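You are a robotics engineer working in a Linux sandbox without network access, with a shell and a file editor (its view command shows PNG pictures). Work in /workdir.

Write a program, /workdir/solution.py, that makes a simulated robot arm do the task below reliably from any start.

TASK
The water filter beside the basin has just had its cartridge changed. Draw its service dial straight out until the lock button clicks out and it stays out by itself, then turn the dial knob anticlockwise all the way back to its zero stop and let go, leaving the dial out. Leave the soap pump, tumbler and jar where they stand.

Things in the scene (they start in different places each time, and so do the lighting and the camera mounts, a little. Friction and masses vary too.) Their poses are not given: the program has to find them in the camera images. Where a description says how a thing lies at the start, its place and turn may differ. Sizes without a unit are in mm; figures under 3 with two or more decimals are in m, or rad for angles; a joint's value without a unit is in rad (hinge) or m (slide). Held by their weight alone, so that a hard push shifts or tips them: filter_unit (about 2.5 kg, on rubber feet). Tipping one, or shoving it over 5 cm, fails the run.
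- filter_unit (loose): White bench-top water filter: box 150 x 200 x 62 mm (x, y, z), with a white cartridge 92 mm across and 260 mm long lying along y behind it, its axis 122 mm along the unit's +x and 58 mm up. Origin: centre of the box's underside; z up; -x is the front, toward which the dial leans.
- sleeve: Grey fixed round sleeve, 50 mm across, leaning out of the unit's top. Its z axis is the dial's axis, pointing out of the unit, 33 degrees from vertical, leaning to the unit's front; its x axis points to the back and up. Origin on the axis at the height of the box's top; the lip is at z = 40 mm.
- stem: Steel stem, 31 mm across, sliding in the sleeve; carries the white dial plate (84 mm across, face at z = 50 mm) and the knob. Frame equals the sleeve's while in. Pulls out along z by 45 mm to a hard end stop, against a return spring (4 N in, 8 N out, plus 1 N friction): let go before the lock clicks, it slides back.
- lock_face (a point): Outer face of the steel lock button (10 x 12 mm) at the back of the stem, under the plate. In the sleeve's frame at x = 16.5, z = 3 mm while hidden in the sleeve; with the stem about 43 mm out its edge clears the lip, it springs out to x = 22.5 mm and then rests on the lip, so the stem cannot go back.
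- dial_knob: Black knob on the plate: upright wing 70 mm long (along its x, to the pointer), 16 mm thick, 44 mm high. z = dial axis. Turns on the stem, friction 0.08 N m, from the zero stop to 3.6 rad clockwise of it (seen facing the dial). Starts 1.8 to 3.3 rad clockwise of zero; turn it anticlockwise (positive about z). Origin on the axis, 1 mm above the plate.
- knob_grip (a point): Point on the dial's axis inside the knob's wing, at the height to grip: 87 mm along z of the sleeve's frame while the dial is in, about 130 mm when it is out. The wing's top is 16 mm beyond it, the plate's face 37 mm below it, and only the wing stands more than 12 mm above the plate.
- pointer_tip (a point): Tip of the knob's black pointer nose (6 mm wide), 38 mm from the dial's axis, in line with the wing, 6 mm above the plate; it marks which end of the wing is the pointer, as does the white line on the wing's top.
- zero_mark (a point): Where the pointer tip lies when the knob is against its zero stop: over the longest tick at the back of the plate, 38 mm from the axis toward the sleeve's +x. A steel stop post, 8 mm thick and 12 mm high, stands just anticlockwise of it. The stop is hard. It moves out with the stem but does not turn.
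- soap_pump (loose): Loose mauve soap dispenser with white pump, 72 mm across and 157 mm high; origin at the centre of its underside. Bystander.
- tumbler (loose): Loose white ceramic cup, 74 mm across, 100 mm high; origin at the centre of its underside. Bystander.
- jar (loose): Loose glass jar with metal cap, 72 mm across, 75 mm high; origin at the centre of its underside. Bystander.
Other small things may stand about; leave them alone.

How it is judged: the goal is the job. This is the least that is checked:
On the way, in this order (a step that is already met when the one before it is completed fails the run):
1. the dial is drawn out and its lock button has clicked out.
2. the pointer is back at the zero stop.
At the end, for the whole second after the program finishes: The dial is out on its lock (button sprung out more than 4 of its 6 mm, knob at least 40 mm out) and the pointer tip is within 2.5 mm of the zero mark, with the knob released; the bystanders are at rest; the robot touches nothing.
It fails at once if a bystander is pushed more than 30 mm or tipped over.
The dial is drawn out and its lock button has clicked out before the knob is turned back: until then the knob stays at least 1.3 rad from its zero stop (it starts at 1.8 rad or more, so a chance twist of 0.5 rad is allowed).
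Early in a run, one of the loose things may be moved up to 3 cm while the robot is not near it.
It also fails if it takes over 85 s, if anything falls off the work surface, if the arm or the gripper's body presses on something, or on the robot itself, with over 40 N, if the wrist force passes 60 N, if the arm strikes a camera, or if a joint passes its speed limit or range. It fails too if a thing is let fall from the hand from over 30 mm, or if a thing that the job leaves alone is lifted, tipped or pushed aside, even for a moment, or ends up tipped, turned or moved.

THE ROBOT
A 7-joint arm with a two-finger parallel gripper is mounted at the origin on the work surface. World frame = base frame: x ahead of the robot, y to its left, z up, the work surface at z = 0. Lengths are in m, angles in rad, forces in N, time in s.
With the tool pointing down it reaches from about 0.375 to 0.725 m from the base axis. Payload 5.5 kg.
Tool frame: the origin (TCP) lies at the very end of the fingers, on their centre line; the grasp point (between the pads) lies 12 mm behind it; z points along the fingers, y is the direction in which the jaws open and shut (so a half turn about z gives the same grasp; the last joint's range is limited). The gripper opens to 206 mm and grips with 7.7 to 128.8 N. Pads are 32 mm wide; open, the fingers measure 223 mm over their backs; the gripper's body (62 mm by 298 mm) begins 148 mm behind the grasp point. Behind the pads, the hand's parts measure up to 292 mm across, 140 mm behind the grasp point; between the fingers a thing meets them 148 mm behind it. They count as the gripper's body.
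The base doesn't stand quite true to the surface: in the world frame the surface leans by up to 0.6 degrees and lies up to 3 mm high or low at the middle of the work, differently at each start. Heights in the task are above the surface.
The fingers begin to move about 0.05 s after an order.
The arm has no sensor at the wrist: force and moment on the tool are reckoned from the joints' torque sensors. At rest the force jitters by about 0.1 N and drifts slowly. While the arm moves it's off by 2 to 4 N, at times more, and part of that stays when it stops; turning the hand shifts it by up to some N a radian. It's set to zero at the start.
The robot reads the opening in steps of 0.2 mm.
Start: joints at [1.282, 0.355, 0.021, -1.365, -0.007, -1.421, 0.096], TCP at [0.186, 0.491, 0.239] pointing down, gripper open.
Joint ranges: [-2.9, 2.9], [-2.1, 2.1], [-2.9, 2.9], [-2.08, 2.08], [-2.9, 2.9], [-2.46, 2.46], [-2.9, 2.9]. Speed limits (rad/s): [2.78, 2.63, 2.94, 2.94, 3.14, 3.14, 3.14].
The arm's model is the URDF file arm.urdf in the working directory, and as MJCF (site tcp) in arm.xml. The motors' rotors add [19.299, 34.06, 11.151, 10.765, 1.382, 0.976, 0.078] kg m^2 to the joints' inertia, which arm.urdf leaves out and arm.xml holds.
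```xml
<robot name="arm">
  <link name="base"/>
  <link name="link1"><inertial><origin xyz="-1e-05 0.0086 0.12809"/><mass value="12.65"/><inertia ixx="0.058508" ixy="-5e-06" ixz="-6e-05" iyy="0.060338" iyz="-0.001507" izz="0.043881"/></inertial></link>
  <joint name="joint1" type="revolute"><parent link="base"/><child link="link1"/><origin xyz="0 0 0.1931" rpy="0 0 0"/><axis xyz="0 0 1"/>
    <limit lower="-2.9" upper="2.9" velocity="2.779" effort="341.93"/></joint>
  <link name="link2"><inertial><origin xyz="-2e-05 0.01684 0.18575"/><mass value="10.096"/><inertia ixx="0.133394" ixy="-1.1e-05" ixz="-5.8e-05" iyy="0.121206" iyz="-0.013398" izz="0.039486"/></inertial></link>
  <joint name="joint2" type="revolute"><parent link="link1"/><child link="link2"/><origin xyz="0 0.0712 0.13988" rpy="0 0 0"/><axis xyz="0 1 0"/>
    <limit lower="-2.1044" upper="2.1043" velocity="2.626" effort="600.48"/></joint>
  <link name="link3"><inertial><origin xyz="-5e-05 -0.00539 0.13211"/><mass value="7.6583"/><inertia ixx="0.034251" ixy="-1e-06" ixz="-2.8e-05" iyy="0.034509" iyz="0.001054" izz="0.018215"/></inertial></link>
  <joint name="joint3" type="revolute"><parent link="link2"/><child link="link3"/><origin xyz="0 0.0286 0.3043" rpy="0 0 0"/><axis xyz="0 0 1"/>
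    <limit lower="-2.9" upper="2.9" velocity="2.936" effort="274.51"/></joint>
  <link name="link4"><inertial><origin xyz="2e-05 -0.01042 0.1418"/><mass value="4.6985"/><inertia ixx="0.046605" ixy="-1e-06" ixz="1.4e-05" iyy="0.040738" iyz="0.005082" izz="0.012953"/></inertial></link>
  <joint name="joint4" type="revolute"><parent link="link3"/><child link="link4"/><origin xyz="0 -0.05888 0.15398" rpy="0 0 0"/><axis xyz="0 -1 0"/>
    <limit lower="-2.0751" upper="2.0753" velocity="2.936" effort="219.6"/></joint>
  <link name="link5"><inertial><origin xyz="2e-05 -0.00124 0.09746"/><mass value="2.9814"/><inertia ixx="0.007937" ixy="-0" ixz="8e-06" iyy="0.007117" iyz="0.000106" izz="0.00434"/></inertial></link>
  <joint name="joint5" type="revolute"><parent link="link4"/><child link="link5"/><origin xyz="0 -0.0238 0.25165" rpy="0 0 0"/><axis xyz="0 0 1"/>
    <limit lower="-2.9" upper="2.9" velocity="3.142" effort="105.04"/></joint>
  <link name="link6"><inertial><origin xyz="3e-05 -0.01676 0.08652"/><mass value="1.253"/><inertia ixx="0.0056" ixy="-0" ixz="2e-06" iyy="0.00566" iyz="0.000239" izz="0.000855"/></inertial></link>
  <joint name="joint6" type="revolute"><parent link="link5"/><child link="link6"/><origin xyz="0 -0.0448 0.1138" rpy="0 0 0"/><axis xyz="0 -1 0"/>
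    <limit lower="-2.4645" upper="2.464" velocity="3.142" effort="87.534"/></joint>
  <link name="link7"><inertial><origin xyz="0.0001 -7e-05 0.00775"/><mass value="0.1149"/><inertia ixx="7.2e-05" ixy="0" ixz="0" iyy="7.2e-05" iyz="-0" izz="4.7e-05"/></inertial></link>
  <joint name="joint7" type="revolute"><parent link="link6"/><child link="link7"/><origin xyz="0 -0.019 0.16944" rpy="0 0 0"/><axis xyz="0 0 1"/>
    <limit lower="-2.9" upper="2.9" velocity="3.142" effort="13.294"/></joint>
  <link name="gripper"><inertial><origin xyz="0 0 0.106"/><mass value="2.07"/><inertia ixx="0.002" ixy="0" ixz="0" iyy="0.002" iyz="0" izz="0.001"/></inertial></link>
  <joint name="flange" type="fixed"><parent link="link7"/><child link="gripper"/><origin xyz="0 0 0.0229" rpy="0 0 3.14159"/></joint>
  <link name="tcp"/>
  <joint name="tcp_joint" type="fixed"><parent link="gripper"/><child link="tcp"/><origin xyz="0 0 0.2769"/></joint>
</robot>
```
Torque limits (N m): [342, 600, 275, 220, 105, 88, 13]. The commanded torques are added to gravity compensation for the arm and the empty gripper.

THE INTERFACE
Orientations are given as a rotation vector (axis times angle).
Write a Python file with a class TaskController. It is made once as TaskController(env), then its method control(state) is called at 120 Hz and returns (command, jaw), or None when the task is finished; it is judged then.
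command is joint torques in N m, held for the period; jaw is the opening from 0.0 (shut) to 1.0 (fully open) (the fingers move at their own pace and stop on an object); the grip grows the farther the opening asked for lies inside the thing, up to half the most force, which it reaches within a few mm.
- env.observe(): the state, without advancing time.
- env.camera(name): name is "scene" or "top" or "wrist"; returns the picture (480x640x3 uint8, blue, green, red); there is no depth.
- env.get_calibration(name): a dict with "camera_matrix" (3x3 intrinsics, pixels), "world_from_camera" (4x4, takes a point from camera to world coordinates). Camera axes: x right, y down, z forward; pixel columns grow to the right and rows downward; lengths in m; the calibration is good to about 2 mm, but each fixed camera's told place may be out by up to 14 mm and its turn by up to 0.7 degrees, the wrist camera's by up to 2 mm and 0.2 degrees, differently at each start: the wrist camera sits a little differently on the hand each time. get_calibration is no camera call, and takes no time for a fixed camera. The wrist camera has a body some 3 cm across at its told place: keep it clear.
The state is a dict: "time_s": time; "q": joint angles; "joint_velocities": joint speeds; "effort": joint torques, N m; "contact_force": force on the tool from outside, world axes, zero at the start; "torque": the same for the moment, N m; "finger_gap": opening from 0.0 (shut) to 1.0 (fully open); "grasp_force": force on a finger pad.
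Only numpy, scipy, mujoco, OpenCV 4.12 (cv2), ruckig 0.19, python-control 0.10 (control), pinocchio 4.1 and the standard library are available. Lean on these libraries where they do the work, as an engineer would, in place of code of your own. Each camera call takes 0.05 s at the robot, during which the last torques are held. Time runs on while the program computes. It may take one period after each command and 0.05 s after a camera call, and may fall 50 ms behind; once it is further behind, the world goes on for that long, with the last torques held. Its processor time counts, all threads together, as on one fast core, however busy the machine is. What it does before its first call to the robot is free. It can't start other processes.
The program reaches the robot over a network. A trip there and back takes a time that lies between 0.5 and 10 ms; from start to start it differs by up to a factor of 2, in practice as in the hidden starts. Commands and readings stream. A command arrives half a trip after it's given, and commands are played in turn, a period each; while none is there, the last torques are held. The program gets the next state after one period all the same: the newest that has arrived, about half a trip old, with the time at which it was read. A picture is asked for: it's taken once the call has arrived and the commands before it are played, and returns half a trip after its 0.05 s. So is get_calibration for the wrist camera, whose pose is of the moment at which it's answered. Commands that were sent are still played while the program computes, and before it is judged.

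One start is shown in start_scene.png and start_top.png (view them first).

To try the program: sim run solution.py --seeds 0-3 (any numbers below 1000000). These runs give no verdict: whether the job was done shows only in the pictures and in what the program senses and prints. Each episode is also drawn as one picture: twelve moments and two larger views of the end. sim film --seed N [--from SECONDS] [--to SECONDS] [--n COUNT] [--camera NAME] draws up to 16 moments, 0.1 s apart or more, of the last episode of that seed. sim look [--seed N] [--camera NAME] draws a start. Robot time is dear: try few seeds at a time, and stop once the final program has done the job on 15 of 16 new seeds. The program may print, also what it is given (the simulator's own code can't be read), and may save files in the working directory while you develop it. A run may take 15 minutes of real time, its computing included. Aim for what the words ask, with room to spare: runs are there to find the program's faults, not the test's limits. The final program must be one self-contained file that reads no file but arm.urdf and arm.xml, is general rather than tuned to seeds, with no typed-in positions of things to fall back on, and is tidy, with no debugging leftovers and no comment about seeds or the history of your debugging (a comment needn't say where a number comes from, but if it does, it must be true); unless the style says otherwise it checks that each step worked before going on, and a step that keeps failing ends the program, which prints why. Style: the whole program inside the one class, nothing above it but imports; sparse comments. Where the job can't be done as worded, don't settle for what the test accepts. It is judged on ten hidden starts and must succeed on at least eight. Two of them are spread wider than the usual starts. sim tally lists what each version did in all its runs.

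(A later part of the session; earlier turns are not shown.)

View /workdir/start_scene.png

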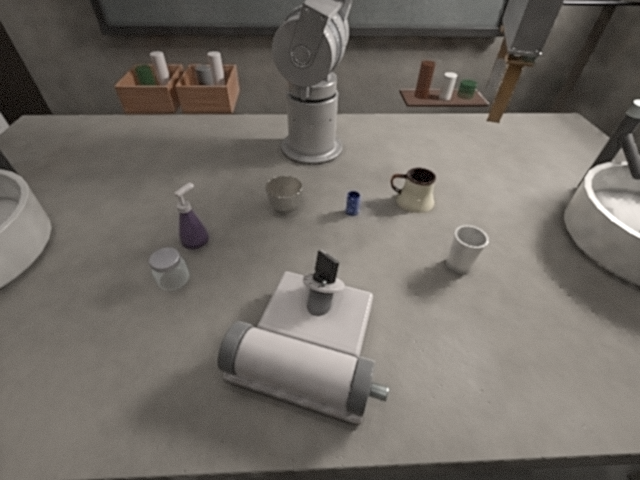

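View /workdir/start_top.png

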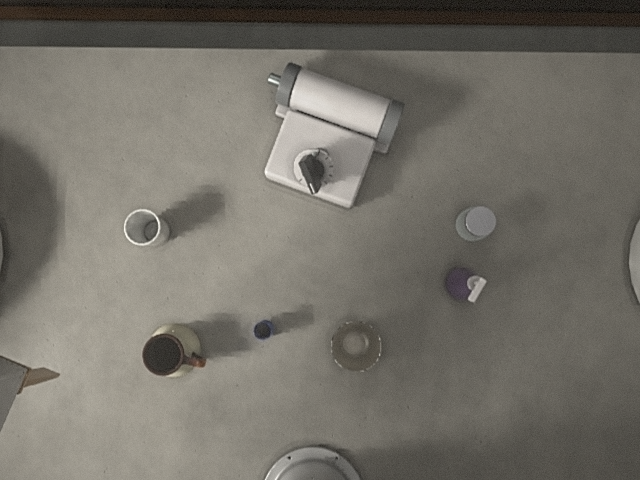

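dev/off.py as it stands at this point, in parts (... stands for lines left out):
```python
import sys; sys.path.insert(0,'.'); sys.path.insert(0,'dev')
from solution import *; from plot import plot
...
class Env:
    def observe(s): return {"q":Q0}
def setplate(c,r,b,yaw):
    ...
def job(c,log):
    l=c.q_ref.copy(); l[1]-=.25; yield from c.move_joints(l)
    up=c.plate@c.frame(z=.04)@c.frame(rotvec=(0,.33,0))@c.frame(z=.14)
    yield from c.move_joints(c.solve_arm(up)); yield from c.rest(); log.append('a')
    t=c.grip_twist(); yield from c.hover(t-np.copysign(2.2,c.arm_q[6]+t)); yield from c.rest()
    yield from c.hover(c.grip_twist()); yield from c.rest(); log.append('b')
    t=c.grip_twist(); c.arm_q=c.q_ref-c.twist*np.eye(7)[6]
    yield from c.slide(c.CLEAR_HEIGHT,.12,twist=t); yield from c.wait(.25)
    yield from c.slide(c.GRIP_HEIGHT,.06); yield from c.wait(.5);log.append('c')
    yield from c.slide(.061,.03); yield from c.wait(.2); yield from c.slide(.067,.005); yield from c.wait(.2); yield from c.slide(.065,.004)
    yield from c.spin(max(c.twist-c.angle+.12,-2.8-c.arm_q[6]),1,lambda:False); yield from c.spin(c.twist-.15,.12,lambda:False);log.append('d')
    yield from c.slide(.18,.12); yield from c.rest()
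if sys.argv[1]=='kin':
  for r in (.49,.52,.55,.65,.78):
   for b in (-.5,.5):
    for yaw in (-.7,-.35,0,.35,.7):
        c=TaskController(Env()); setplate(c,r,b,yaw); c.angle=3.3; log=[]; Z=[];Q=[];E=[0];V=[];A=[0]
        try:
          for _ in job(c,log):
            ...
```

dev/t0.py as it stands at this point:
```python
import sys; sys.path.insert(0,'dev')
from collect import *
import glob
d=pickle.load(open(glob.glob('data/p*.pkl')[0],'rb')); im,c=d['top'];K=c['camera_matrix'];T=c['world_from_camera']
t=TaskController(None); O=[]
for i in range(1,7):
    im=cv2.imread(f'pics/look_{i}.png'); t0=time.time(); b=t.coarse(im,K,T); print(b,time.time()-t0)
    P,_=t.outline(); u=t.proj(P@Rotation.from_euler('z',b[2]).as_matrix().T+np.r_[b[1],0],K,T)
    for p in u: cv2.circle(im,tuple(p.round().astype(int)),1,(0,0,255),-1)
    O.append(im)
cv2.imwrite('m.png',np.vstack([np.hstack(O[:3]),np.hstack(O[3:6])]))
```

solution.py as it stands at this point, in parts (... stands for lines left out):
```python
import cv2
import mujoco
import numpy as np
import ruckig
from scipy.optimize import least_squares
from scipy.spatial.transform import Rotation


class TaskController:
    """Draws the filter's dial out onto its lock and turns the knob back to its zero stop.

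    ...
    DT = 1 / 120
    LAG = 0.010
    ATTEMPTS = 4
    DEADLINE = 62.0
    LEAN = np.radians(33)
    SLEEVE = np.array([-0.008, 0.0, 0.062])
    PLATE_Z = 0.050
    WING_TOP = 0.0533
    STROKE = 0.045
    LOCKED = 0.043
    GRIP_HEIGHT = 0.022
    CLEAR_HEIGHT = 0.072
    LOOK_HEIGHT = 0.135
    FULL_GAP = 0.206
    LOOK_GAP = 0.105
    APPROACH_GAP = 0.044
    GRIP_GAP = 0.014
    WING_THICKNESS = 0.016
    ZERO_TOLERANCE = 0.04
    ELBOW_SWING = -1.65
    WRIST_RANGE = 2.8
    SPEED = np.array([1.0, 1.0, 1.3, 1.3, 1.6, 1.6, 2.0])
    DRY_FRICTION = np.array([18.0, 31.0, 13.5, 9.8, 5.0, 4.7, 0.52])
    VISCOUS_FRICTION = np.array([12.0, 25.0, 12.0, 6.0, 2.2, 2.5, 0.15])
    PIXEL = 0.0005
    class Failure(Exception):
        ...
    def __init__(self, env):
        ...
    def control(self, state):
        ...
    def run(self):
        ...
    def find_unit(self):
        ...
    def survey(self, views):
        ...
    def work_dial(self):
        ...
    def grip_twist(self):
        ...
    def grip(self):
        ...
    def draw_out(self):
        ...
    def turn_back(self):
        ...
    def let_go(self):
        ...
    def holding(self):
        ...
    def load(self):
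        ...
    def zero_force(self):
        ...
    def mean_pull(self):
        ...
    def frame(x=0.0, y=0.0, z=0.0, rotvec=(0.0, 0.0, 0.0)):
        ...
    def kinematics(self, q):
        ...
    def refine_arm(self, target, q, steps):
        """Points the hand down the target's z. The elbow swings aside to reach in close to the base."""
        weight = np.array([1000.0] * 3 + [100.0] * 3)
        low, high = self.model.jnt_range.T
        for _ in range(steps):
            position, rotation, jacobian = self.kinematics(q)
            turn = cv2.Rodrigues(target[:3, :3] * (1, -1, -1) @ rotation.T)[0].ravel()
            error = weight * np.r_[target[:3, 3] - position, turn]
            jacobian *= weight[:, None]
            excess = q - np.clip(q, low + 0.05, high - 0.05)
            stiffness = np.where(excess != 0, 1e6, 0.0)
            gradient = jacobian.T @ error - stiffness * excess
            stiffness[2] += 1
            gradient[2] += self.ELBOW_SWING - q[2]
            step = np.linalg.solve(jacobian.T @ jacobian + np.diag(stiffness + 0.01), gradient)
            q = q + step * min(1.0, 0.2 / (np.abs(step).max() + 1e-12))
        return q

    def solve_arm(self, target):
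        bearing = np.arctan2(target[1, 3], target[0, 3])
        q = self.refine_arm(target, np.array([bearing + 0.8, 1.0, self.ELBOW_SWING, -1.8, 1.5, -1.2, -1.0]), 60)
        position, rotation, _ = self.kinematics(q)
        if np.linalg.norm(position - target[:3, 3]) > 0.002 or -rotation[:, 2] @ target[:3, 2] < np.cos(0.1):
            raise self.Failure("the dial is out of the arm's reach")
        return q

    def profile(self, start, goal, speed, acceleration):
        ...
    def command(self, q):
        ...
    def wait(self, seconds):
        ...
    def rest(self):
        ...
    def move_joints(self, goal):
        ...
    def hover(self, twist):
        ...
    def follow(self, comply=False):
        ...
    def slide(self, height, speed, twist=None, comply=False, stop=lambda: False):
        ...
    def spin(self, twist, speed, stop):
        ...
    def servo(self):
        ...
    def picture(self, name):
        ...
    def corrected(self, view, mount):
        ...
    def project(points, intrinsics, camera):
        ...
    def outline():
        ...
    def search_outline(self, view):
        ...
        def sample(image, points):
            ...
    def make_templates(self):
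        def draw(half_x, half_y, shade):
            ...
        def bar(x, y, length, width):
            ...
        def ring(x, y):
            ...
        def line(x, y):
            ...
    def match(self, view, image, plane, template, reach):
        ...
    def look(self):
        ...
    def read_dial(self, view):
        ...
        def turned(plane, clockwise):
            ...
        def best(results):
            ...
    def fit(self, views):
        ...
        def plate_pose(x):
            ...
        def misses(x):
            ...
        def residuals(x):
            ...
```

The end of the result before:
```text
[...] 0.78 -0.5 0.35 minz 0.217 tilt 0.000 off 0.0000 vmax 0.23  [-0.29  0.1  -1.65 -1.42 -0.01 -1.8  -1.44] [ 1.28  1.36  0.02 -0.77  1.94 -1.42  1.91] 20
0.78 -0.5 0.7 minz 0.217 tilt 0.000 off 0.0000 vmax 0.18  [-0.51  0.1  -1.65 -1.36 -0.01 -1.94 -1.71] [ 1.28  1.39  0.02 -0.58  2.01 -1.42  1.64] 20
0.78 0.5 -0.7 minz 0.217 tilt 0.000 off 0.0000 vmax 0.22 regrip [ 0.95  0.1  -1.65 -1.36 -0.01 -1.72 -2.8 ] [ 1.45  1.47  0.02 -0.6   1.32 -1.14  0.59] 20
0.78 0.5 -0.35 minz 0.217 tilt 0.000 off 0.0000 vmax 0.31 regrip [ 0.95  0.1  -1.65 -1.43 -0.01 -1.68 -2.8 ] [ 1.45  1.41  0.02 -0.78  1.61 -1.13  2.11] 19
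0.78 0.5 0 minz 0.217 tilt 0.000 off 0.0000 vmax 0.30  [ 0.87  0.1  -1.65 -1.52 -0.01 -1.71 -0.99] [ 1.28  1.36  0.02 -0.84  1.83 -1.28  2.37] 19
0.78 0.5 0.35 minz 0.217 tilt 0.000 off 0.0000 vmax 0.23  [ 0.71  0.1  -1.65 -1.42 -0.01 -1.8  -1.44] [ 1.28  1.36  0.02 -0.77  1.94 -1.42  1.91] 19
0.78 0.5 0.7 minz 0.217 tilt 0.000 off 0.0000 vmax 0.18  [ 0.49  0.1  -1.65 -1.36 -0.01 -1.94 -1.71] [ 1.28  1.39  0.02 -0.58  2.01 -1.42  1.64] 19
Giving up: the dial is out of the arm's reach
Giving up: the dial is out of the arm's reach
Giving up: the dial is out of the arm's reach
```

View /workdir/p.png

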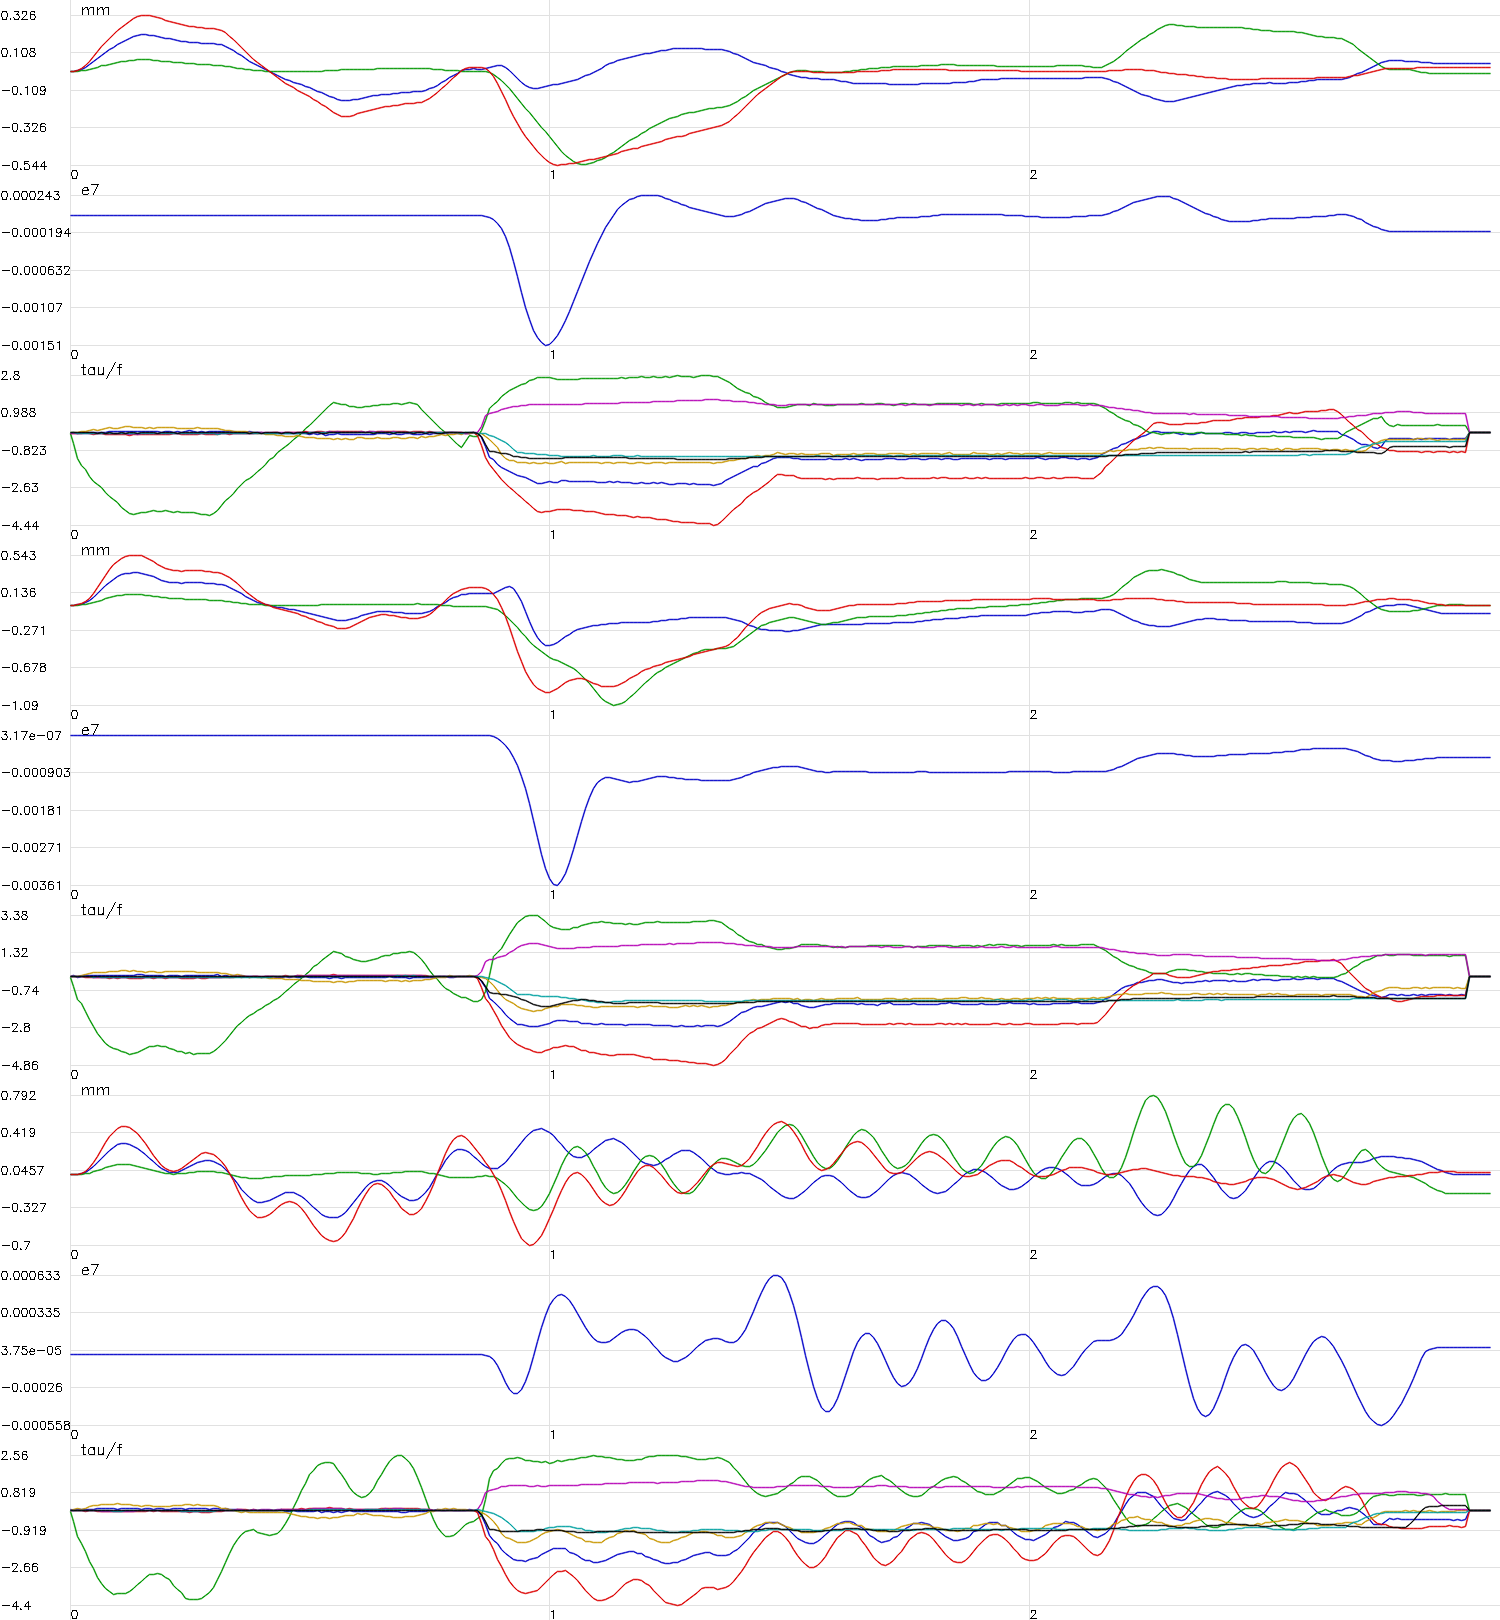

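```bash
cd /workdir; python - <<'E'
s=open('solution.py').read()
a=s.index("        weight = np.array([1000.0]"); b=s.index("    def solve_arm")
s=s[:a]+'''        weight = np.array([1000.0] * 3 + [60.0] * 3)
        low, high = self.model.jnt_range.T + [[0.035], [-0.035]]
        for _ in range(steps):
            position, rotation, jacobian = self.kinematics(q)
            turn = cv2.Rodrigues(target[:3, :3] * (1, -1, -1) @ rotation.T)[0].ravel()
            matrix = np.vstack([jacobian * weight[:, None], np.eye(7)[2], np.eye(7)])
            error = np.r_[weight * np.r_[target[:3, 3] - position, turn], self.ELBOW_SWING - q[2], np.zeros(7)]
            step = lsq_linear(matrix, error, (low - q, high - q), method="bvls").x
            q = q + step * min(1.0, 0.2 / (np.abs(step).max() + 1e-12))
        return q

'''+s[b:]
s=s.replace("import least_squares","import least_squares, lsq_linear").replace("-1.2, -1.0]), 60)","-1.2, -1.0]), 40)").replace("np.cos(0.1)","np.cos(0.15)")
open('solution.py','w').write(s)
E
sed -i 's/for b in (-.5,.5)/for b in (.3,)/; s/(.49,.52,.55,.65,.78)/(.49,.52,.55,.58,.65)/; s/(-.7,-.35,0,.35,.7)/(-.7,-.35,-.15,0,.15,.35,.7)/' dev/off.py; time python dev/off.py kin; python dev/off.py dyn
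```

View /workdir/p.png

```text
0.49 0.3 -0.7 minz 0.214 tilt 0.000 off 0.0000 vmax 0.49 regrip [ 1.28  0.1  -1.66 -1.92 -0.01 -1.45 -2.8 ] [ 2.06  1.36  0.02 -1.36  1.26 -0.99  0.76] 20
0.49 0.3 -0.35 the dial is out of the arm's reach ['a']
0.49 0.3 -0.15 the dial is out of the arm's reach ['a']
0.49 0.3 0 the dial is out of the arm's reach ['a']
0.49 0.3 0.15 the dial is out of the arm's reach ['a']
0.49 0.3 0.35 the dial is out of the arm's reach ['a']
0.49 0.3 0.7 minz 0.217 tilt 0.000 off 0.0000 vmax 0.28  [ 0.28  0.1  -1.65 -1.89 -0.01 -2.   -2.46] [ 1.28  1.27  0.02 -1.36  1.63 -1.42  0.9 ] 19
0.52 0.3 -0.7 minz 0.216 tilt 0.000 off 0.0000 vmax 0.45 regrip [ 1.28  0.1  -1.66 -1.86 -0.01 -1.49 -2.8 ] [ 1.95  1.37  0.02 -1.36  1.28 -1.01  0.69] 20
0.52 0.3 -0.35 the dial is out of the arm's reach ['a']
0.52 0.3 -0.15 the dial is out of the arm's reach ['a']
0.52 0.3 0 the dial is out of the arm's reach ['a']
0.52 0.3 0.15 the dial is out of the arm's reach ['a']
0.52 0.3 0.35 minz 0.217 tilt 0.002 off 0.0000 vmax 0.66  [ 0.72  0.1  -1.7  -2.04 -0.01 -1.65 -1.98] [ 1.28  1.08  0.02 -1.36  1.63 -1.22  1.56] 19
0.52 0.3 0.7 minz 0.217 tilt 0.000 off 0.0000 vmax 0.27  [ 0.3   0.1  -1.65 -1.83 -0.01 -1.99 -2.37] [ 1.28  1.29  0.02 -1.36  1.68 -1.42  0.99] 19
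0.55 0.3 -0.7 minz 0.217 tilt 0.000 off 0.0000 vmax 0.42 regrip [ 1.28  0.1  -1.65 -1.79 -0.01 -1.52 -2.8 ] [ 1.85  1.39  0.02 -1.35  1.29 -1.03  0.64] 20
0.55 0.3 -0.35 minz 0.217 tilt 0.000 off 0.0000 vmax 0.80 regrip [ 1.28  0.1  -1.67 -1.99 -0.01 -1.46 -2.8 ] [ 2.11  1.24  0.02 -1.36  1.55 -0.8   2.3 ] 20
0.55 0.3 -0.15 minz 0.217 tilt 0.009 off 0.0001 vmax 1.32  [ 1.22  0.1  -1.77 -2.04 -0.01 -1.47 -0.88] [ 2.11  0.98  0.02 -1.36  1.52 -0.76  2.8 ] 19
0.55 0.3 0 the dial is out of the arm's reach ['a']
0.55 0.3 0.15 minz 0.217 tilt 0.005 off 0.0000 vmax 1.01  [ 1.05  0.1  -1.81 -2.04 -0.01 -1.55 -1.56] [ 1.65  0.94  0.02 -1.36  1.6  -0.94  2.1 ] 19
0.55 0.3 0.35 minz 0.217 tilt 0.000 off 0.0000 vmax 0.47  [ 0.72  0.1  -1.66 -1.98 -0.01 -1.69 -1.92] [ 1.28  1.19  0.02 -1.36  1.74 -1.34  1.54] 19
0.55 0.3 0.7 minz 0.217 tilt 0.000 off 0.0000 vmax 0.25  [ 0.32  0.1  -1.65 -1.77 -0.01 -2.   -2.28] [ 1.28  1.3   0.02 -1.31  1.73 -1.42  1.06] 19
0.58 0.3 -0.7 minz 0.217 tilt 0.000 off 0.0000 vmax 0.39 regrip [ 1.21  0.1  -1.65 -1.72 -0.01 -1.56 -2.8 ] [ 1.75  1.4   0.02 -1.27  1.31 -1.05  0.6 ] 20
0.58 0.3 -0.35 minz 0.217 tilt 0.000 off 0.0000 vmax 0.68 regrip [ 1.2   0.1  -1.66 -1.92 -0.01 -1.5  -2.8 ] [ 1.92  1.27  0.02 -1.36  1.57 -0.85  2.21] 19
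0.58 0.3 -0.15 minz 0.217 tilt 0.000 off 0.0000 vmax 0.91  [ 1.14  0.1  -1.69 -1.99 -0.01 -1.51 -0.94] [ 2.01  1.21  0.02 -1.36  1.69 -0.72  2.75] 19
0.58 0.3 0 minz 0.217 tilt 0.000 off 0.0000 vmax 0.92  [ 1.07  0.1  -1.72 -2.   -0.01 -1.54 -1.26] [ 1.92  1.18  0.02 -1.36  1.74 -0.74  2.39] 19
0.58 0.3 0.15 minz 0.217 tilt 0.000 off 0.0000 vmax 0.76  [ 0.93  0.1  -1.7  -1.99 -0.01 -1.59 -1.55] [ 1.58  1.19  0.02 -1.36  1.76 -0.91  1.99] 19
0.58 0.3 0.35 minz 0.217 tilt 0.000 off 0.0000 vmax 0.40  [ 0.72  0.1  -1.66 -1.92 -0.01 -1.68 -1.85] [ 1.28  1.22  0.02 -1.36  1.77 -1.42  1.56] 19
0.58 0.3 0.7 minz 0.217 tilt 0.000 off 0.0000 vmax 0.24  [ 0.33  0.1  -1.65 -1.7  -0.01 -2.   -2.2 ] [ 1.28  1.31  0.02 -1.24  1.78 -1.42  1.15] 19
0.65 0.3 -0.7 minz 0.217 tilt 0.000 off 0.0000 vmax 0.32 regrip [ 1.05  0.1  -1.65 -1.55 -0.01 -1.62 -2.8 ] [ 1.56  1.43  0.02 -1.07  1.33 -1.09  0.55] 20
0.65 0.3 -0.35 minz 0.217 tilt 0.000 off 0.0000 vmax 0.49 regrip [ 1.03  0.1  -1.66 -1.76 -0.01 -1.58 -2.8 ] [ 1.61  1.33  0.02 -1.2   1.6  -0.97  2.09] 19
0.65 0.3 -0.15 minz 0.217 tilt 0.000 off 0.0000 vmax 0.54  [ 0.97  0.1  -1.66 -1.83 -0.01 -1.6  -0.9 ] [ 1.54  1.28  0.02 -1.24  1.72 -0.95  2.6 ] 19
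0.65 0.3 0 minz 0.217 tilt 0.000 off 0.0000 vmax 0.51  [ 0.91  0.1  -1.66 -1.84 -0.01 -1.62 -1.19] [ 1.38  1.26  0.02 -1.24  1.78 -1.04  2.27] 19
0.65 0.3 0.15 minz 0.217 tilt 0.000 off 0.0000 vmax 0.42  [ 0.84  0.1  -1.66 -1.82 -0.01 -1.67 -1.44] [ 1.28  1.26  0.02 -1.23  1.82 -1.24  1.97] 19
0.65 0.3 0.35 minz 0.217 tilt 0.000 off 0.0000 vmax 0.31  [ 0.72  0.1  -1.65 -1.75 -0.01 -1.74 -1.7 ] [ 1.28  1.28  0.02 -1.19  1.85 -1.42  1.65] 19
0.65 0.3 0.7 minz 0.217 tilt 0.000 off 0.0000 vmax 0.22  [ 0.34  0.1  -1.65 -1.53 -0.01 -1.99 -2.02] [ 1.28  1.34  0.02 -1.04  1.87 -1.42  1.33] 19
Giving up: the dial is out of the arm's reach
Giving up: the dial is out of the arm's reach
Giving up: the dial is out of the arm's reach

real	0m20.499s
user	0m20.704s
sys	0m0.356s
```

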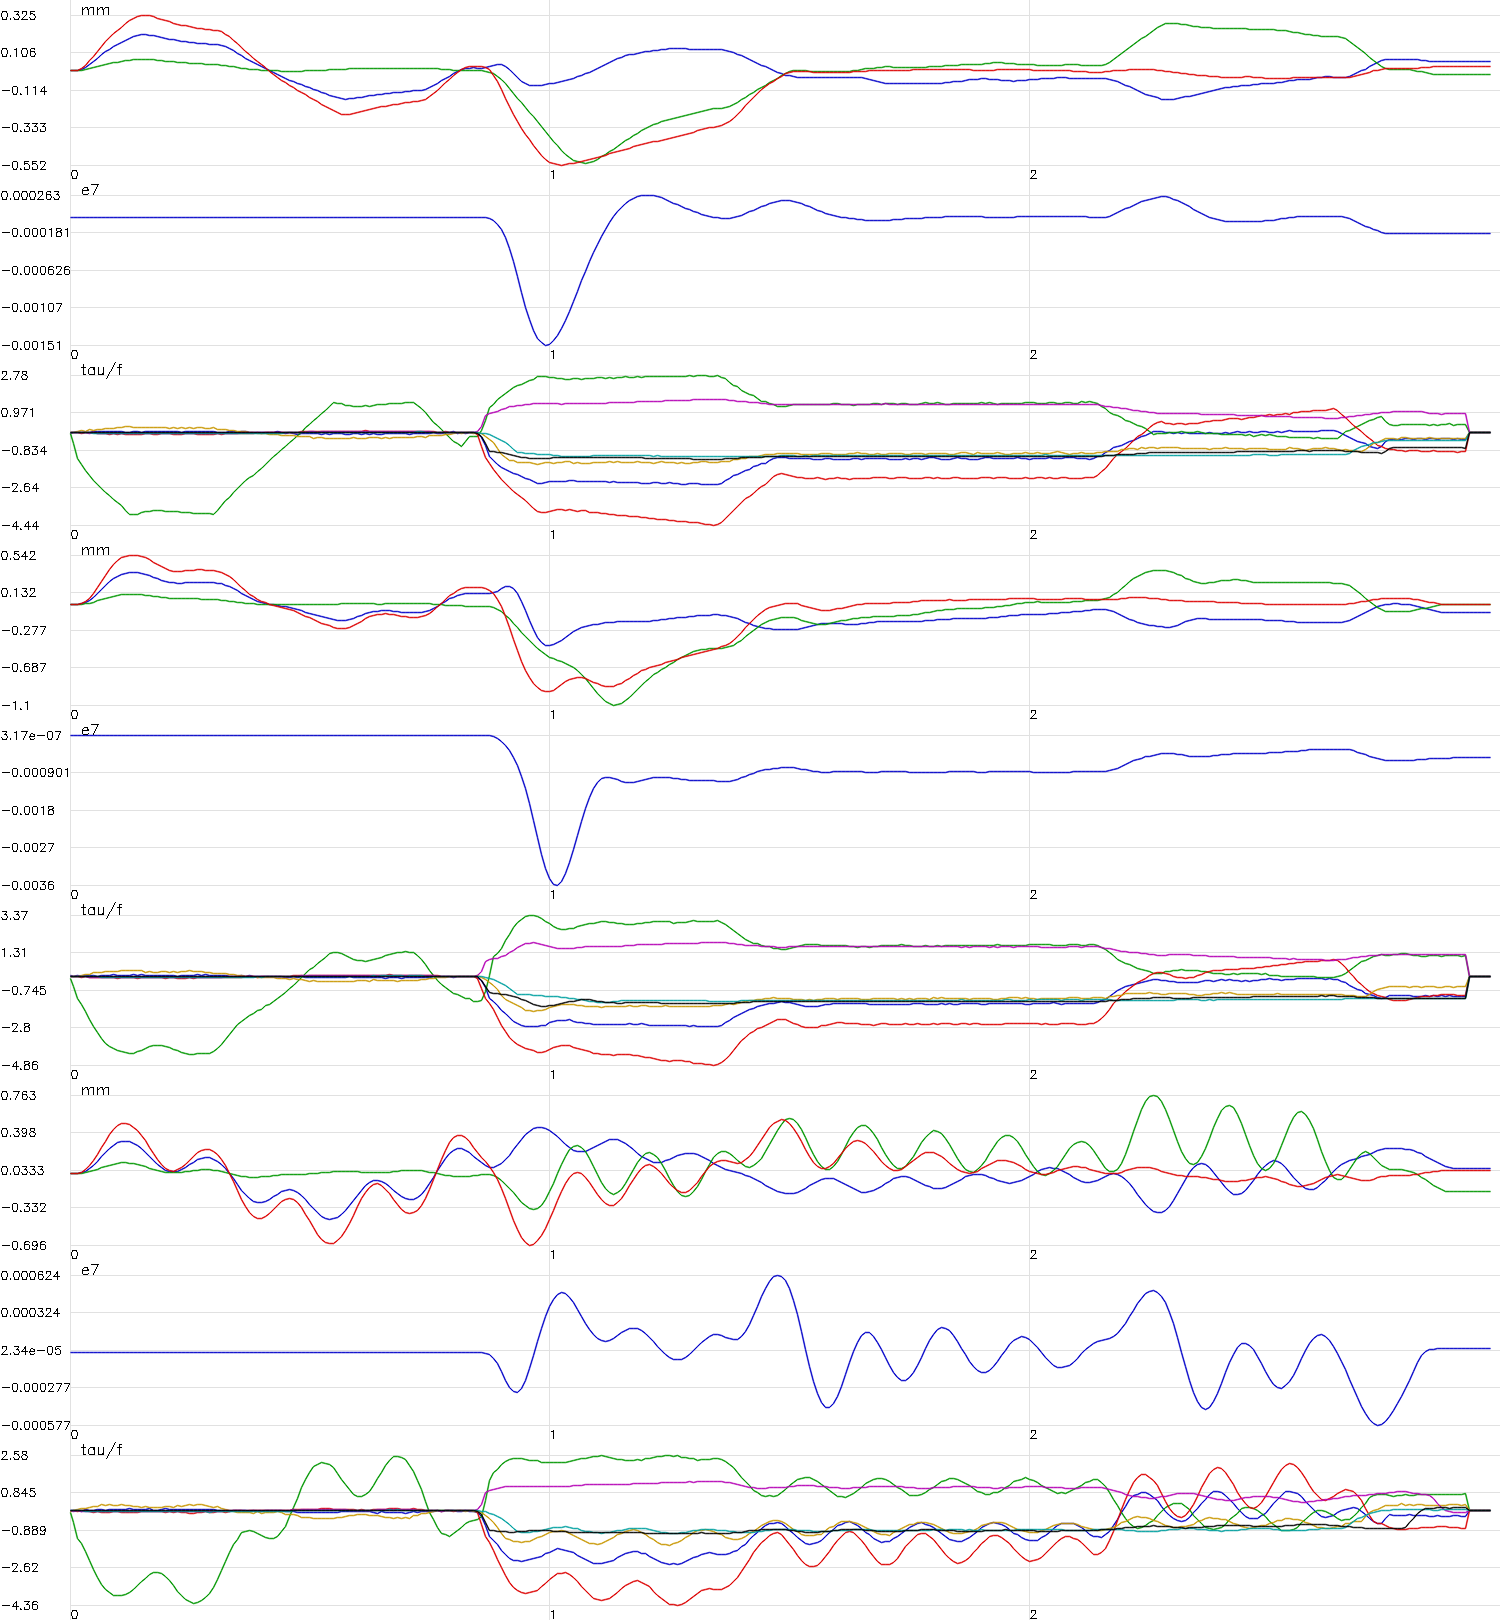

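```bash
cd /workdir; for s in $(seq 7 36); do sim look --seed $s --camera top; done >/tmp/l.txt; cat > dev/t1.py <<'E'
exec(open('dev/tv.py').read().split("O=[]")[0])
d=pickle.load(open(glob.glob('data/p*.pkl')[0],'rb')); im,cal=d['top'];K=cal['camera_matrix'];T=cal['world_from_camera']
O=[];c=TaskController(Env())
for s,l in enumerate(open('/tmp/l.txt'),7):
    im=cv2.imread(l.split()[-1]); c.search_outline(V((0,im,K,T)))
    U=c.plate@c.frame(z=-.05)@c.frame(rotvec=(0,c.LEAN,0))@c.frame(*-c.SLEEVE); b=np.arctan2(U[1,3],U[0,3]); y=np.arctan2(U[1,0],U[0,0])
    print(s,'%.4f xy %.3f %.3f r %.3f b %.2f yaw %.2f rel %.2f'%(c.outline_score,*U[:2,3],np.hypot(*U[:2,3]),b,y,y-b))
    for p in c.project(c.outline()[0]@U[:3,:3].T+U[:3,3],K,T): cv2.circle(im,tuple(p.round().astype(int)),2,(0,0,255),-1)
    cv2.putText(im,str(s),(10,40),0,1.2,(0,255,255),2);O.append(cv2.resize(im,None,fx=.5,fy=.5,interpolation=cv2.INTER_AREA))
cv2.imwrite('m.png',np.vstack([np.hstack(O[i:i+6]) for i in range(0,30,6)]))
E
python dev/t1.py
```

View /workdir/m.png

```text
7 0.0401 xy 0.699 -0.046 r 0.700 b -0.07 yaw -0.24 rel -0.17
8 0.0383 xy 0.624 0.068 r 0.628 b 0.11 yaw 0.18 rel 0.07
9 0.0342 xy 0.709 -0.059 r 0.711 b -0.08 yaw 0.24 rel 0.32
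10 0.0354 xy 0.673 0.042 r 0.674 b 0.06 yaw -0.30 rel -0.36
11 0.0330 xy 0.622 -0.056 r 0.625 b -0.09 yaw -0.36 rel -0.27
12 0.0398 xy 0.623 0.042 r 0.624 b 0.07 yaw -0.30 rel -0.37
13 0.0362 xy 0.704 0.132 r 0.717 b 0.19 yaw -0.18 rel -0.37
14 0.0359 xy 0.719 -0.054 r 0.721 b -0.08 yaw 0.24 rel 0.32
15 0.0373 xy 0.656 0.072 r 0.660 b 0.11 yaw -0.42 rel -0.53
16 0.0395 xy 0.630 -0.125 r 0.642 b -0.20 yaw -0.12 rel 0.08
17 0.0377 xy 0.709 -0.118 r 0.719 b -0.16 yaw -0.18 rel -0.02
18 0.0323 xy 0.592 0.004 r 0.592 b 0.01 yaw -0.36 rel -0.37
19 0.0378 xy 0.657 0.094 r 0.664 b 0.14 yaw -0.36 rel -0.50
20 0.0362 xy 0.670 -0.090 r 0.676 b -0.13 yaw 0.00 rel 0.13
21 0.0370 xy 0.662 -0.081 r 0.667 b -0.12 yaw -0.36 rel -0.24
22 0.0375 xy 0.550 -0.095 r 0.558 b -0.17 yaw 0.12 rel 0.29
23 0.0340 xy 0.703 0.102 r 0.710 b 0.14 yaw -0.30 rel -0.44
24 0.0370 xy 0.695 -0.083 r 0.700 b -0.12 yaw -0.06 rel 0.06
25 0.0346 xy 0.695 -0.110 r 0.703 b -0.16 yaw -0.12 rel 0.04
26 0.0370 xy 0.725 0.015 r 0.725 b 0.02 yaw 0.12 rel 0.10
27 0.0319 xy 0.584 -0.103 r 0.593 b -0.17 yaw -0.18 rel -0.01
28 0.0348 xy 0.697 -0.031 r 0.698 b -0.04 yaw -0.36 rel -0.32
29 0.0378 xy 0.569 0.037 r 0.570 b 0.06 yaw -0.18 rel -0.24
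30 0.0359 xy 0.535 0.088 r 0.542 b 0.16 yaw 0.06 rel -0.10
31 0.0358 xy 0.700 -0.058 r 0.702 b -0.08 yaw -0.06 rel 0.02
32 0.0389 xy 0.540 0.005 r 0.540 b 0.01 yaw -0.12 rel -0.13
33 0.0427 xy 0.654 -0.076 r 0.658 b -0.12 yaw -0.24 rel -0.12
34 0.0355 xy 0.665 0.103 r 0.673 b 0.15 yaw 0.06 rel -0.09
35 0.0380 xy 0.627 -0.064 r 0.630 b -0.10 yaw 0.36 rel 0.46
36 0.0354 xy 0.530 -0.020 r 0.530 b -0.04 yaw -0.12 rel -0.08
```

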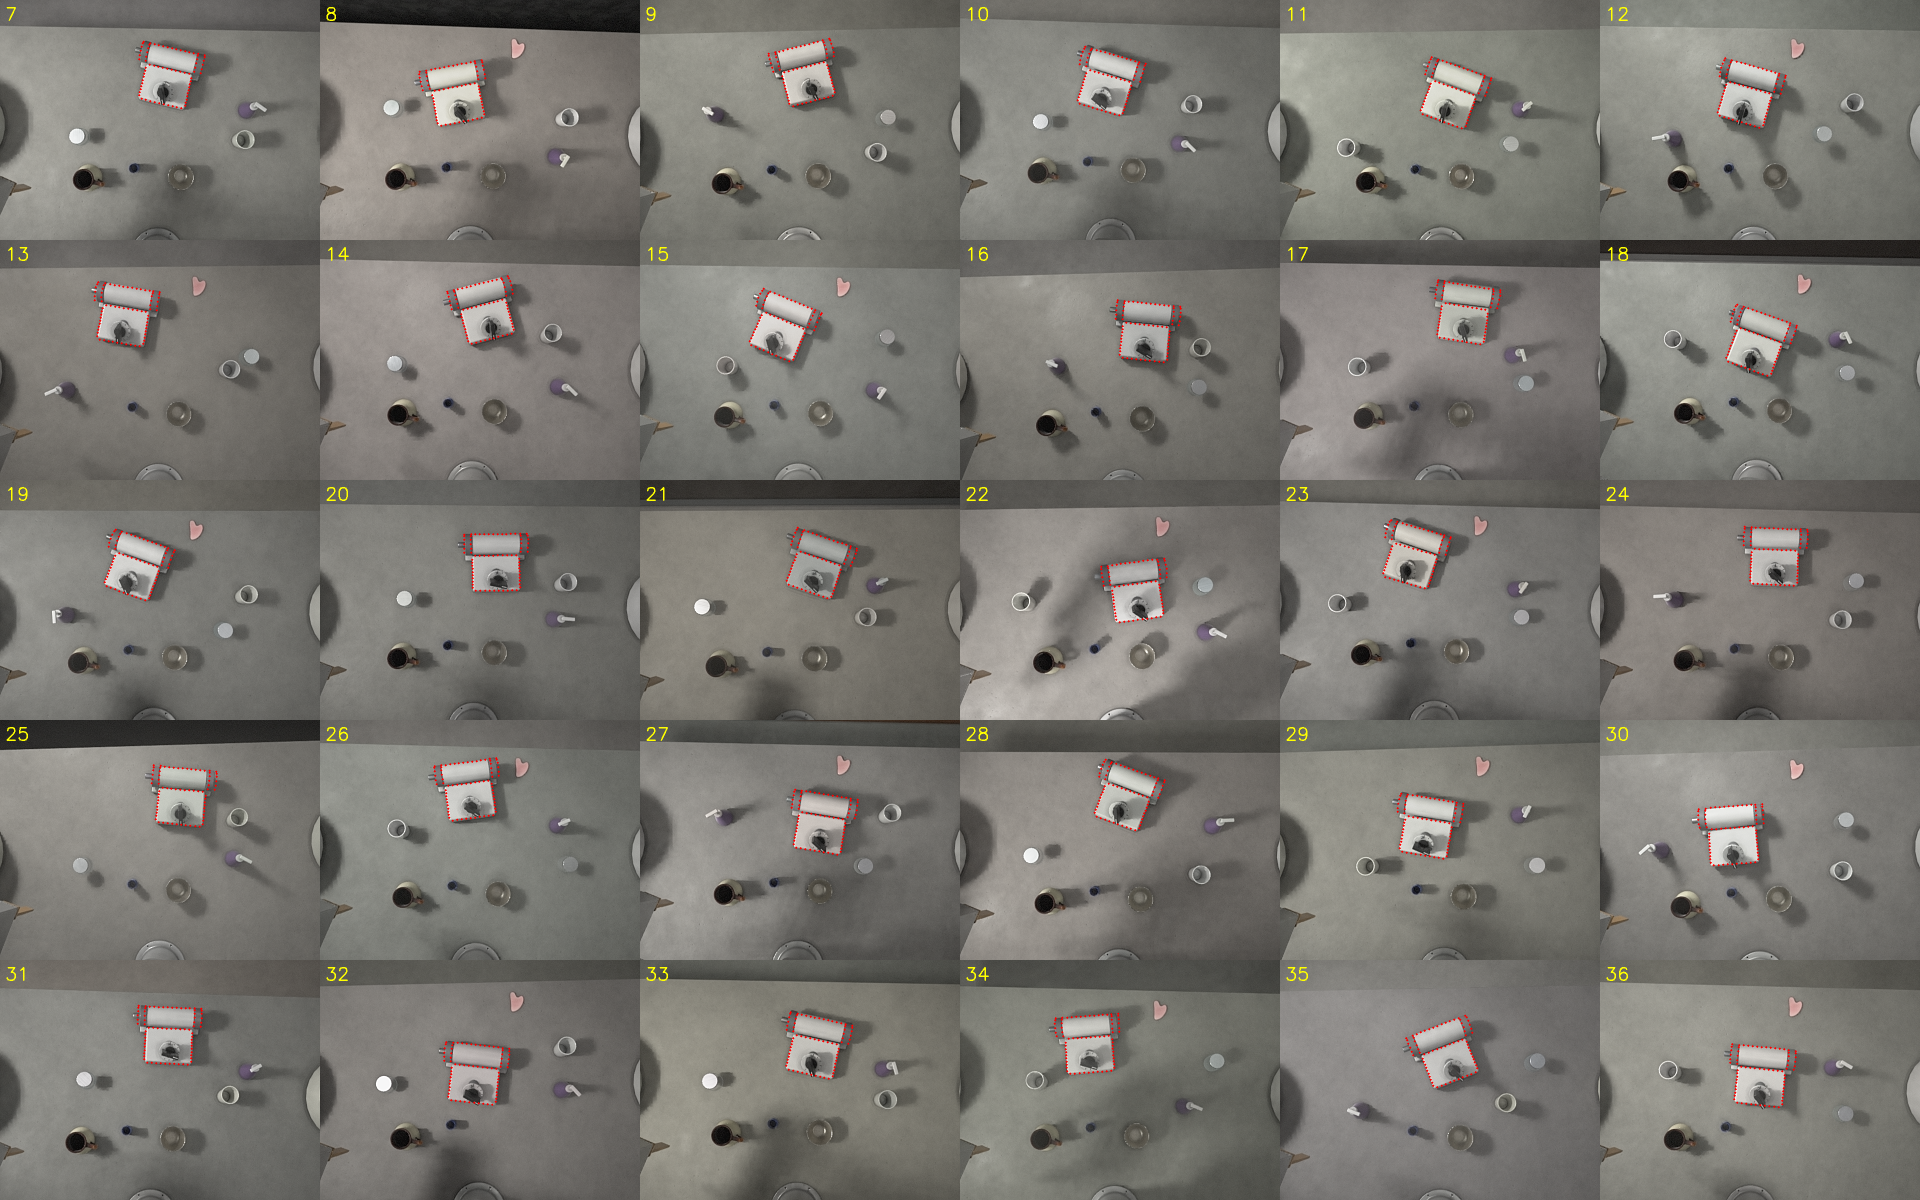

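```bash
cd /workdir; cat > dev/ik2.py <<'E'
import sys; sys.path.insert(0,'.')
from solution import *
np.set_printoptions(precision=2,suppress=True,linewidth=190)
class Env:
    def observe(s): return {"q":np.zeros(7)}
c=TaskController(Env())
def ik(T,q):
    q=q.copy()
    for _ in range(40):
        p,R,J=c.kinematics(q); e=np.r_[T[:3,3]-p,cv2.Rodrigues(T[:3,:3]*(1,-1,-1)@R.T)[0].ravel()]; J[:,2]=0
        d=np.linalg.solve(J.T@J+1e-5*np.eye(7),J.T@e); q+=d*min(1,.2/(abs(d).max()+1e-12))
        if abs(e).max()<1e-5: return q
    return None
for r in (.49,.51,.53,.55,.58):
  P=c.frame(r,0,0)@c.frame(*c.SLEEVE,rotvec=(0,-c.LEAN,0))@c.frame(z=.05)
  for q3 in (-1.3,-1.45,-1.6,-1.75,-1.9):
    out=[]
    for hs in ((.022,.045,.07),(.1,.115),(.135,.18)):
      for t in np.arange(0,.4,.005):
        Q=[ik(P@c.frame(z=h,rotvec=(0,t,0)),np.array([.8,1,q3,-1.8,1.5,-1.2,-1])) for h in hs]
        if all(q is not None and q[3]>-2.04 for q in Q): break
      out+=['%.1f'%np.degrees(t),Q[-1]]
    print(r,q3,*out)
E
python dev/ik2.py
```

```text
0.49 -1.3 11.5 [ 1.35  0.38 -1.3  -2.03  0.51 -0.67 -0.21] 17.2 [ 1.49  0.22 -1.3  -1.94  0.2  -0.88  0.12] 22.6 None
0.49 -1.45 8.9 [ 1.31  0.55 -1.45 -2.04  0.87 -0.74 -0.58] 14.6 [ 1.51  0.37 -1.45 -1.95  0.44 -0.85 -0.12] 22.3 [ 1.56  0.28 -1.45 -1.77  0.27 -1.16  0.05]
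0.49 -1.6 7.7 [ 1.16  0.77 -1.6  -2.03  1.19 -0.97 -0.93] 9.7 [ 1.62  0.47 -1.6  -2.03  0.62 -0.78 -0.26] 19.5 [ 1.48  0.46 -1.6  -1.79  0.52 -1.16 -0.23]
0.49 -1.75 8.0 [ 0.97  1.   -1.75 -2.02  1.38 -1.27 -1.16] 6.6 [ 1.29  0.76 -1.75 -2.04  1.12 -1.03 -0.86] 14.6 [ 1.57  0.55 -1.75 -1.87  0.65 -1.1  -0.34]
0.49 -1.9 8.9 [ 0.78  1.19 -1.9  -2.02  1.49 -1.58 -1.3 ] 6.9 [ 0.98  1.01 -1.9  -2.03  1.35 -1.4  -1.18] 8.0 [ 1.64  0.66 -1.9  -1.99  0.83 -1.04 -0.5 ]
0.51 -1.3 8.6 [ 1.31  0.42 -1.3  -2.04  0.63 -0.63 -0.33] 14.3 [ 1.47  0.24 -1.3  -1.95  0.23 -0.81  0.09] 21.8 [ 1.45  0.2  -1.3  -1.75  0.18 -1.14  0.12]
0.51 -1.45 6.3 [ 1.25  0.59 -1.45 -2.04  0.99 -0.73 -0.7 ] 11.5 [ 1.5   0.39 -1.45 -1.97  0.49 -0.78 -0.16] 19.8 [ 1.52  0.3  -1.45 -1.77  0.31 -1.11  0.  ]
0.51 -1.6 5.7 [ 1.11  0.81 -1.6  -2.03  1.27 -0.99 -1.01] 6.6 [ 1.5   0.54 -1.6  -2.03  0.81 -0.77 -0.47] 16.6 [ 1.51  0.45 -1.6  -1.81  0.52 -1.09 -0.22]
0.51 -1.75 6.0 [ 0.94  1.02 -1.75 -2.02  1.44 -1.29 -1.19] 4.6 [ 1.21  0.81 -1.75 -2.03  1.22 -1.06 -0.96] 11.7 [ 1.53  0.57 -1.75 -1.88  0.72 -1.06 -0.41]
0.51 -1.9 6.9 [ 0.76  1.21 -1.9  -2.02  1.55 -1.58 -1.31] 4.9 [ 0.94  1.04 -1.9  -2.03  1.41 -1.42 -1.22] 4.3 [ 1.73  0.64 -1.9  -2.03  0.83 -0.93 -0.46]
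0.53 -1.3 5.7 [ 1.26  0.46 -1.3  -2.04  0.76 -0.59 -0.47] 11.2 [ 1.47  0.25 -1.3  -1.98  0.24 -0.73  0.08] 18.9 [ 1.52  0.16 -1.3  -1.78  0.11 -1.08  0.2 ]
0.53 -1.45 3.7 [ 1.2   0.63 -1.45 -2.04  1.11 -0.73 -0.83] 7.7 [ 1.54  0.38 -1.45 -2.02  0.48 -0.68 -0.14] 17.2 [ 1.48  0.33 -1.45 -1.78  0.36 -1.06 -0.05]
0.53 -1.6 3.4 [ 1.06  0.84 -1.6  -2.03  1.36 -1.   -1.08] 3.7 [ 1.4   0.6  -1.6  -2.04  0.97 -0.77 -0.65] 13.8 [ 1.5   0.46 -1.6  -1.82  0.55 -1.03 -0.24]
0.53 -1.75 4.0 [ 0.91  1.05 -1.75 -2.02  1.51 -1.3  -1.23] 2.6 [ 1.15  0.85 -1.75 -2.03  1.31 -1.09 -1.04] 8.3 [ 1.59  0.56 -1.75 -1.92  0.72 -0.96 -0.39]
0.53 -1.9 4.6 [ 0.75  1.24 -1.9  -2.02  1.61 -1.59 -1.32] 3.2 [ 0.9   1.07 -1.9  -2.03  1.47 -1.44 -1.25] 2.0 [ 1.44  0.75 -1.9  -2.01  1.08 -1.05 -0.79]
0.55 -1.3 2.9 [ 1.2   0.5  -1.3  -2.04  0.91 -0.57 -0.62] 7.7 [ 1.48  0.26 -1.3  -2.01  0.25 -0.64  0.07] 16.3 [ 1.48  0.19 -1.3  -1.79  0.15 -1.02  0.15]
0.55 -1.45 1.4 [ 1.14  0.67 -1.45 -2.04  1.24 -0.74 -0.95] 4.0 [ 1.49  0.42 -1.45 -2.04  0.61 -0.6  -0.27] 14.3 [ 1.49  0.33 -1.45 -1.8   0.36 -0.99 -0.05]
0.55 -1.6 1.4 [ 1.02  0.88 -1.6  -2.03  1.44 -1.02 -1.14] 1.1 [ 1.31  0.65 -1.6  -2.04  1.11 -0.79 -0.8 ] 10.6 [ 1.53  0.45 -1.6  -1.85  0.56 -0.95 -0.23]
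0.55 -1.75 2.0 [ 0.88  1.08 -1.75 -2.02  1.57 -1.31 -1.26] 0.9 [ 1.08  0.89 -1.75 -2.03  1.39 -1.12 -1.11] 4.9 [ 1.57  0.58 -1.75 -1.95  0.8  -0.9  -0.46]
0.55 -1.9 2.6 [ 0.73  1.26 -1.9  -2.03  1.67 -1.6  -1.33] 1.4 [ 0.86  1.1  -1.9  -2.03  1.53 -1.46 -1.27] 0.3 [ 1.29  0.81 -1.9  -2.    1.21 -1.12 -0.94]
0.58 -1.3 0.0 [ 1.1   0.57 -1.3  -2.01  1.13 -0.59 -0.84] 2.6 [ 1.4   0.34 -1.3  -2.03  0.46 -0.52 -0.14] 12.0 [ 1.49  0.19 -1.3  -1.83  0.13 -0.91  0.16]
0.58 -1.45 0.0 [ 1.04  0.75 -1.45 -2.    1.35 -0.82 -1.05] 0.0 [ 1.32  0.52 -1.45 -2.02  0.94 -0.62 -0.62] 9.7 [ 1.51  0.33 -1.45 -1.84  0.36 -0.87 -0.04]
0.58 -1.6 0.0 [ 0.95  0.94 -1.6  -2.    1.52 -1.07 -1.19] 0.0 [ 1.15  0.75 -1.6  -1.99  1.28 -0.9  -0.97] 5.4 [ 1.57  0.45 -1.6  -1.91  0.58 -0.81 -0.24]
0.58 -1.75 0.0 [ 0.84  1.13 -1.75 -2.    1.65 -1.35 -1.27] 0.0 [ 0.98  0.96 -1.75 -1.99  1.47 -1.2  -1.16] 0.0 [ 1.45  0.65 -1.75 -1.97  1.01 -0.87 -0.67]
0.58 -1.9 0.0 [ 0.71  1.3  -1.9  -2.02  1.75 -1.61 -1.33] 0.0 [ 0.81  1.15 -1.9  -2.    1.61 -1.5  -1.28] 0.0 [ 1.07  0.91 -1.9  -1.95  1.34 -1.28 -1.07]
```

```bash
cd /workdir; cat > dev/ik3.py <<'E'
exec(open('dev/ik2.py').read().split("def ik")[0])
lo,hi=c.model.jnt_range.T; rng=np.random.default_rng(0)
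P=c.frame(.5,0,0)@c.frame(*c.SLEEVE,rotvec=(0,-c.LEAN,0))@c.frame(z=.05+.04)
S={}
for k in range(400):
    def f(x):
        p,R,_=c.kinematics(np.r_[x,0]); return np.r_[(p-P[:3,3])*30,R[:,2]+P[:3,2]]
    s=least_squares(f,rng.uniform(lo[:6]*.9,hi[:6]*.9),bounds=(lo[:6]+.03,hi[:6]-.03),max_nfev=150)
    S[tuple(np.round(s.x*1.5))]=(np.degrees(np.linalg.norm(s.fun)),s.x)
for v in sorted(S.values(),key=lambda t:t[0])[:24]: print('%.1f'%v[0],v[1])
E
python dev/ik3.py
```

```text
5.6 [ 1.05  0.72  1.19  2.05 -2.03 -1.26]
5.6 [ 2.09 -0.72 -1.19 -2.05  2.03  1.26]
6.1 [ 2.15 -0.91  1.59  2.05 -1.4   1.07]
6.1 [ 0.99  0.91 -1.59 -2.05  1.4  -1.07]
16.6 [ 2.35 -0.26  0.97  2.05  2.87 -0.65]
16.6 [ 0.79  0.26 -0.97 -2.05 -2.87  0.65]
17.9 [ 2.36 -0.18  0.69  2.05 -2.87 -0.64]
17.9 [ 0.78  0.18 -0.69 -2.05  2.87  0.64]
18.4 [-2.87 -0.07 -2.72 -2.05  2.68  0.96]
19.0 [-0.66  1.74 -0.52  2.05 -1.5   2.43]
19.0 [-2.48 -1.74  0.52 -2.05  1.5  -2.43]
19.5 [0.89 0.35 1.54 2.05 0.57 0.96]
19.5 [ 2.26 -0.35 -1.54 -2.05 -0.57 -0.96]
21.7 [-2.23 -1.55 -2.75  2.05 -2.12 -2.43]
21.8 [-0.92  1.55  2.75 -2.05  2.12  2.43]
22.2 [-2.87 -0.09 -0.02  2.05 -0.44  0.85]
23.7 [-2.87 -0.13  0.13  2.05  2.87 -0.87]
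23.8 [ 0.66  0.23  2.48  2.05  2.87 -0.67]
23.8 [ 2.48 -0.23 -2.48 -2.05 -2.87  0.67]
24.5 [-2.87 -0.06 -0.32  2.05 -2.87 -0.88]
25.2 [-0.81  0.05 -2.87  2.05 -2.87 -1.01]
25.2 [-2.33 -0.05  2.87 -2.05  2.87  1.01]
26.6 [-2.87 -0.08 -2.67 -2.05 -0.19 -0.99]
29.0 [-0.33  0.13 -2.87  2.05  2.87 -0.89]
```

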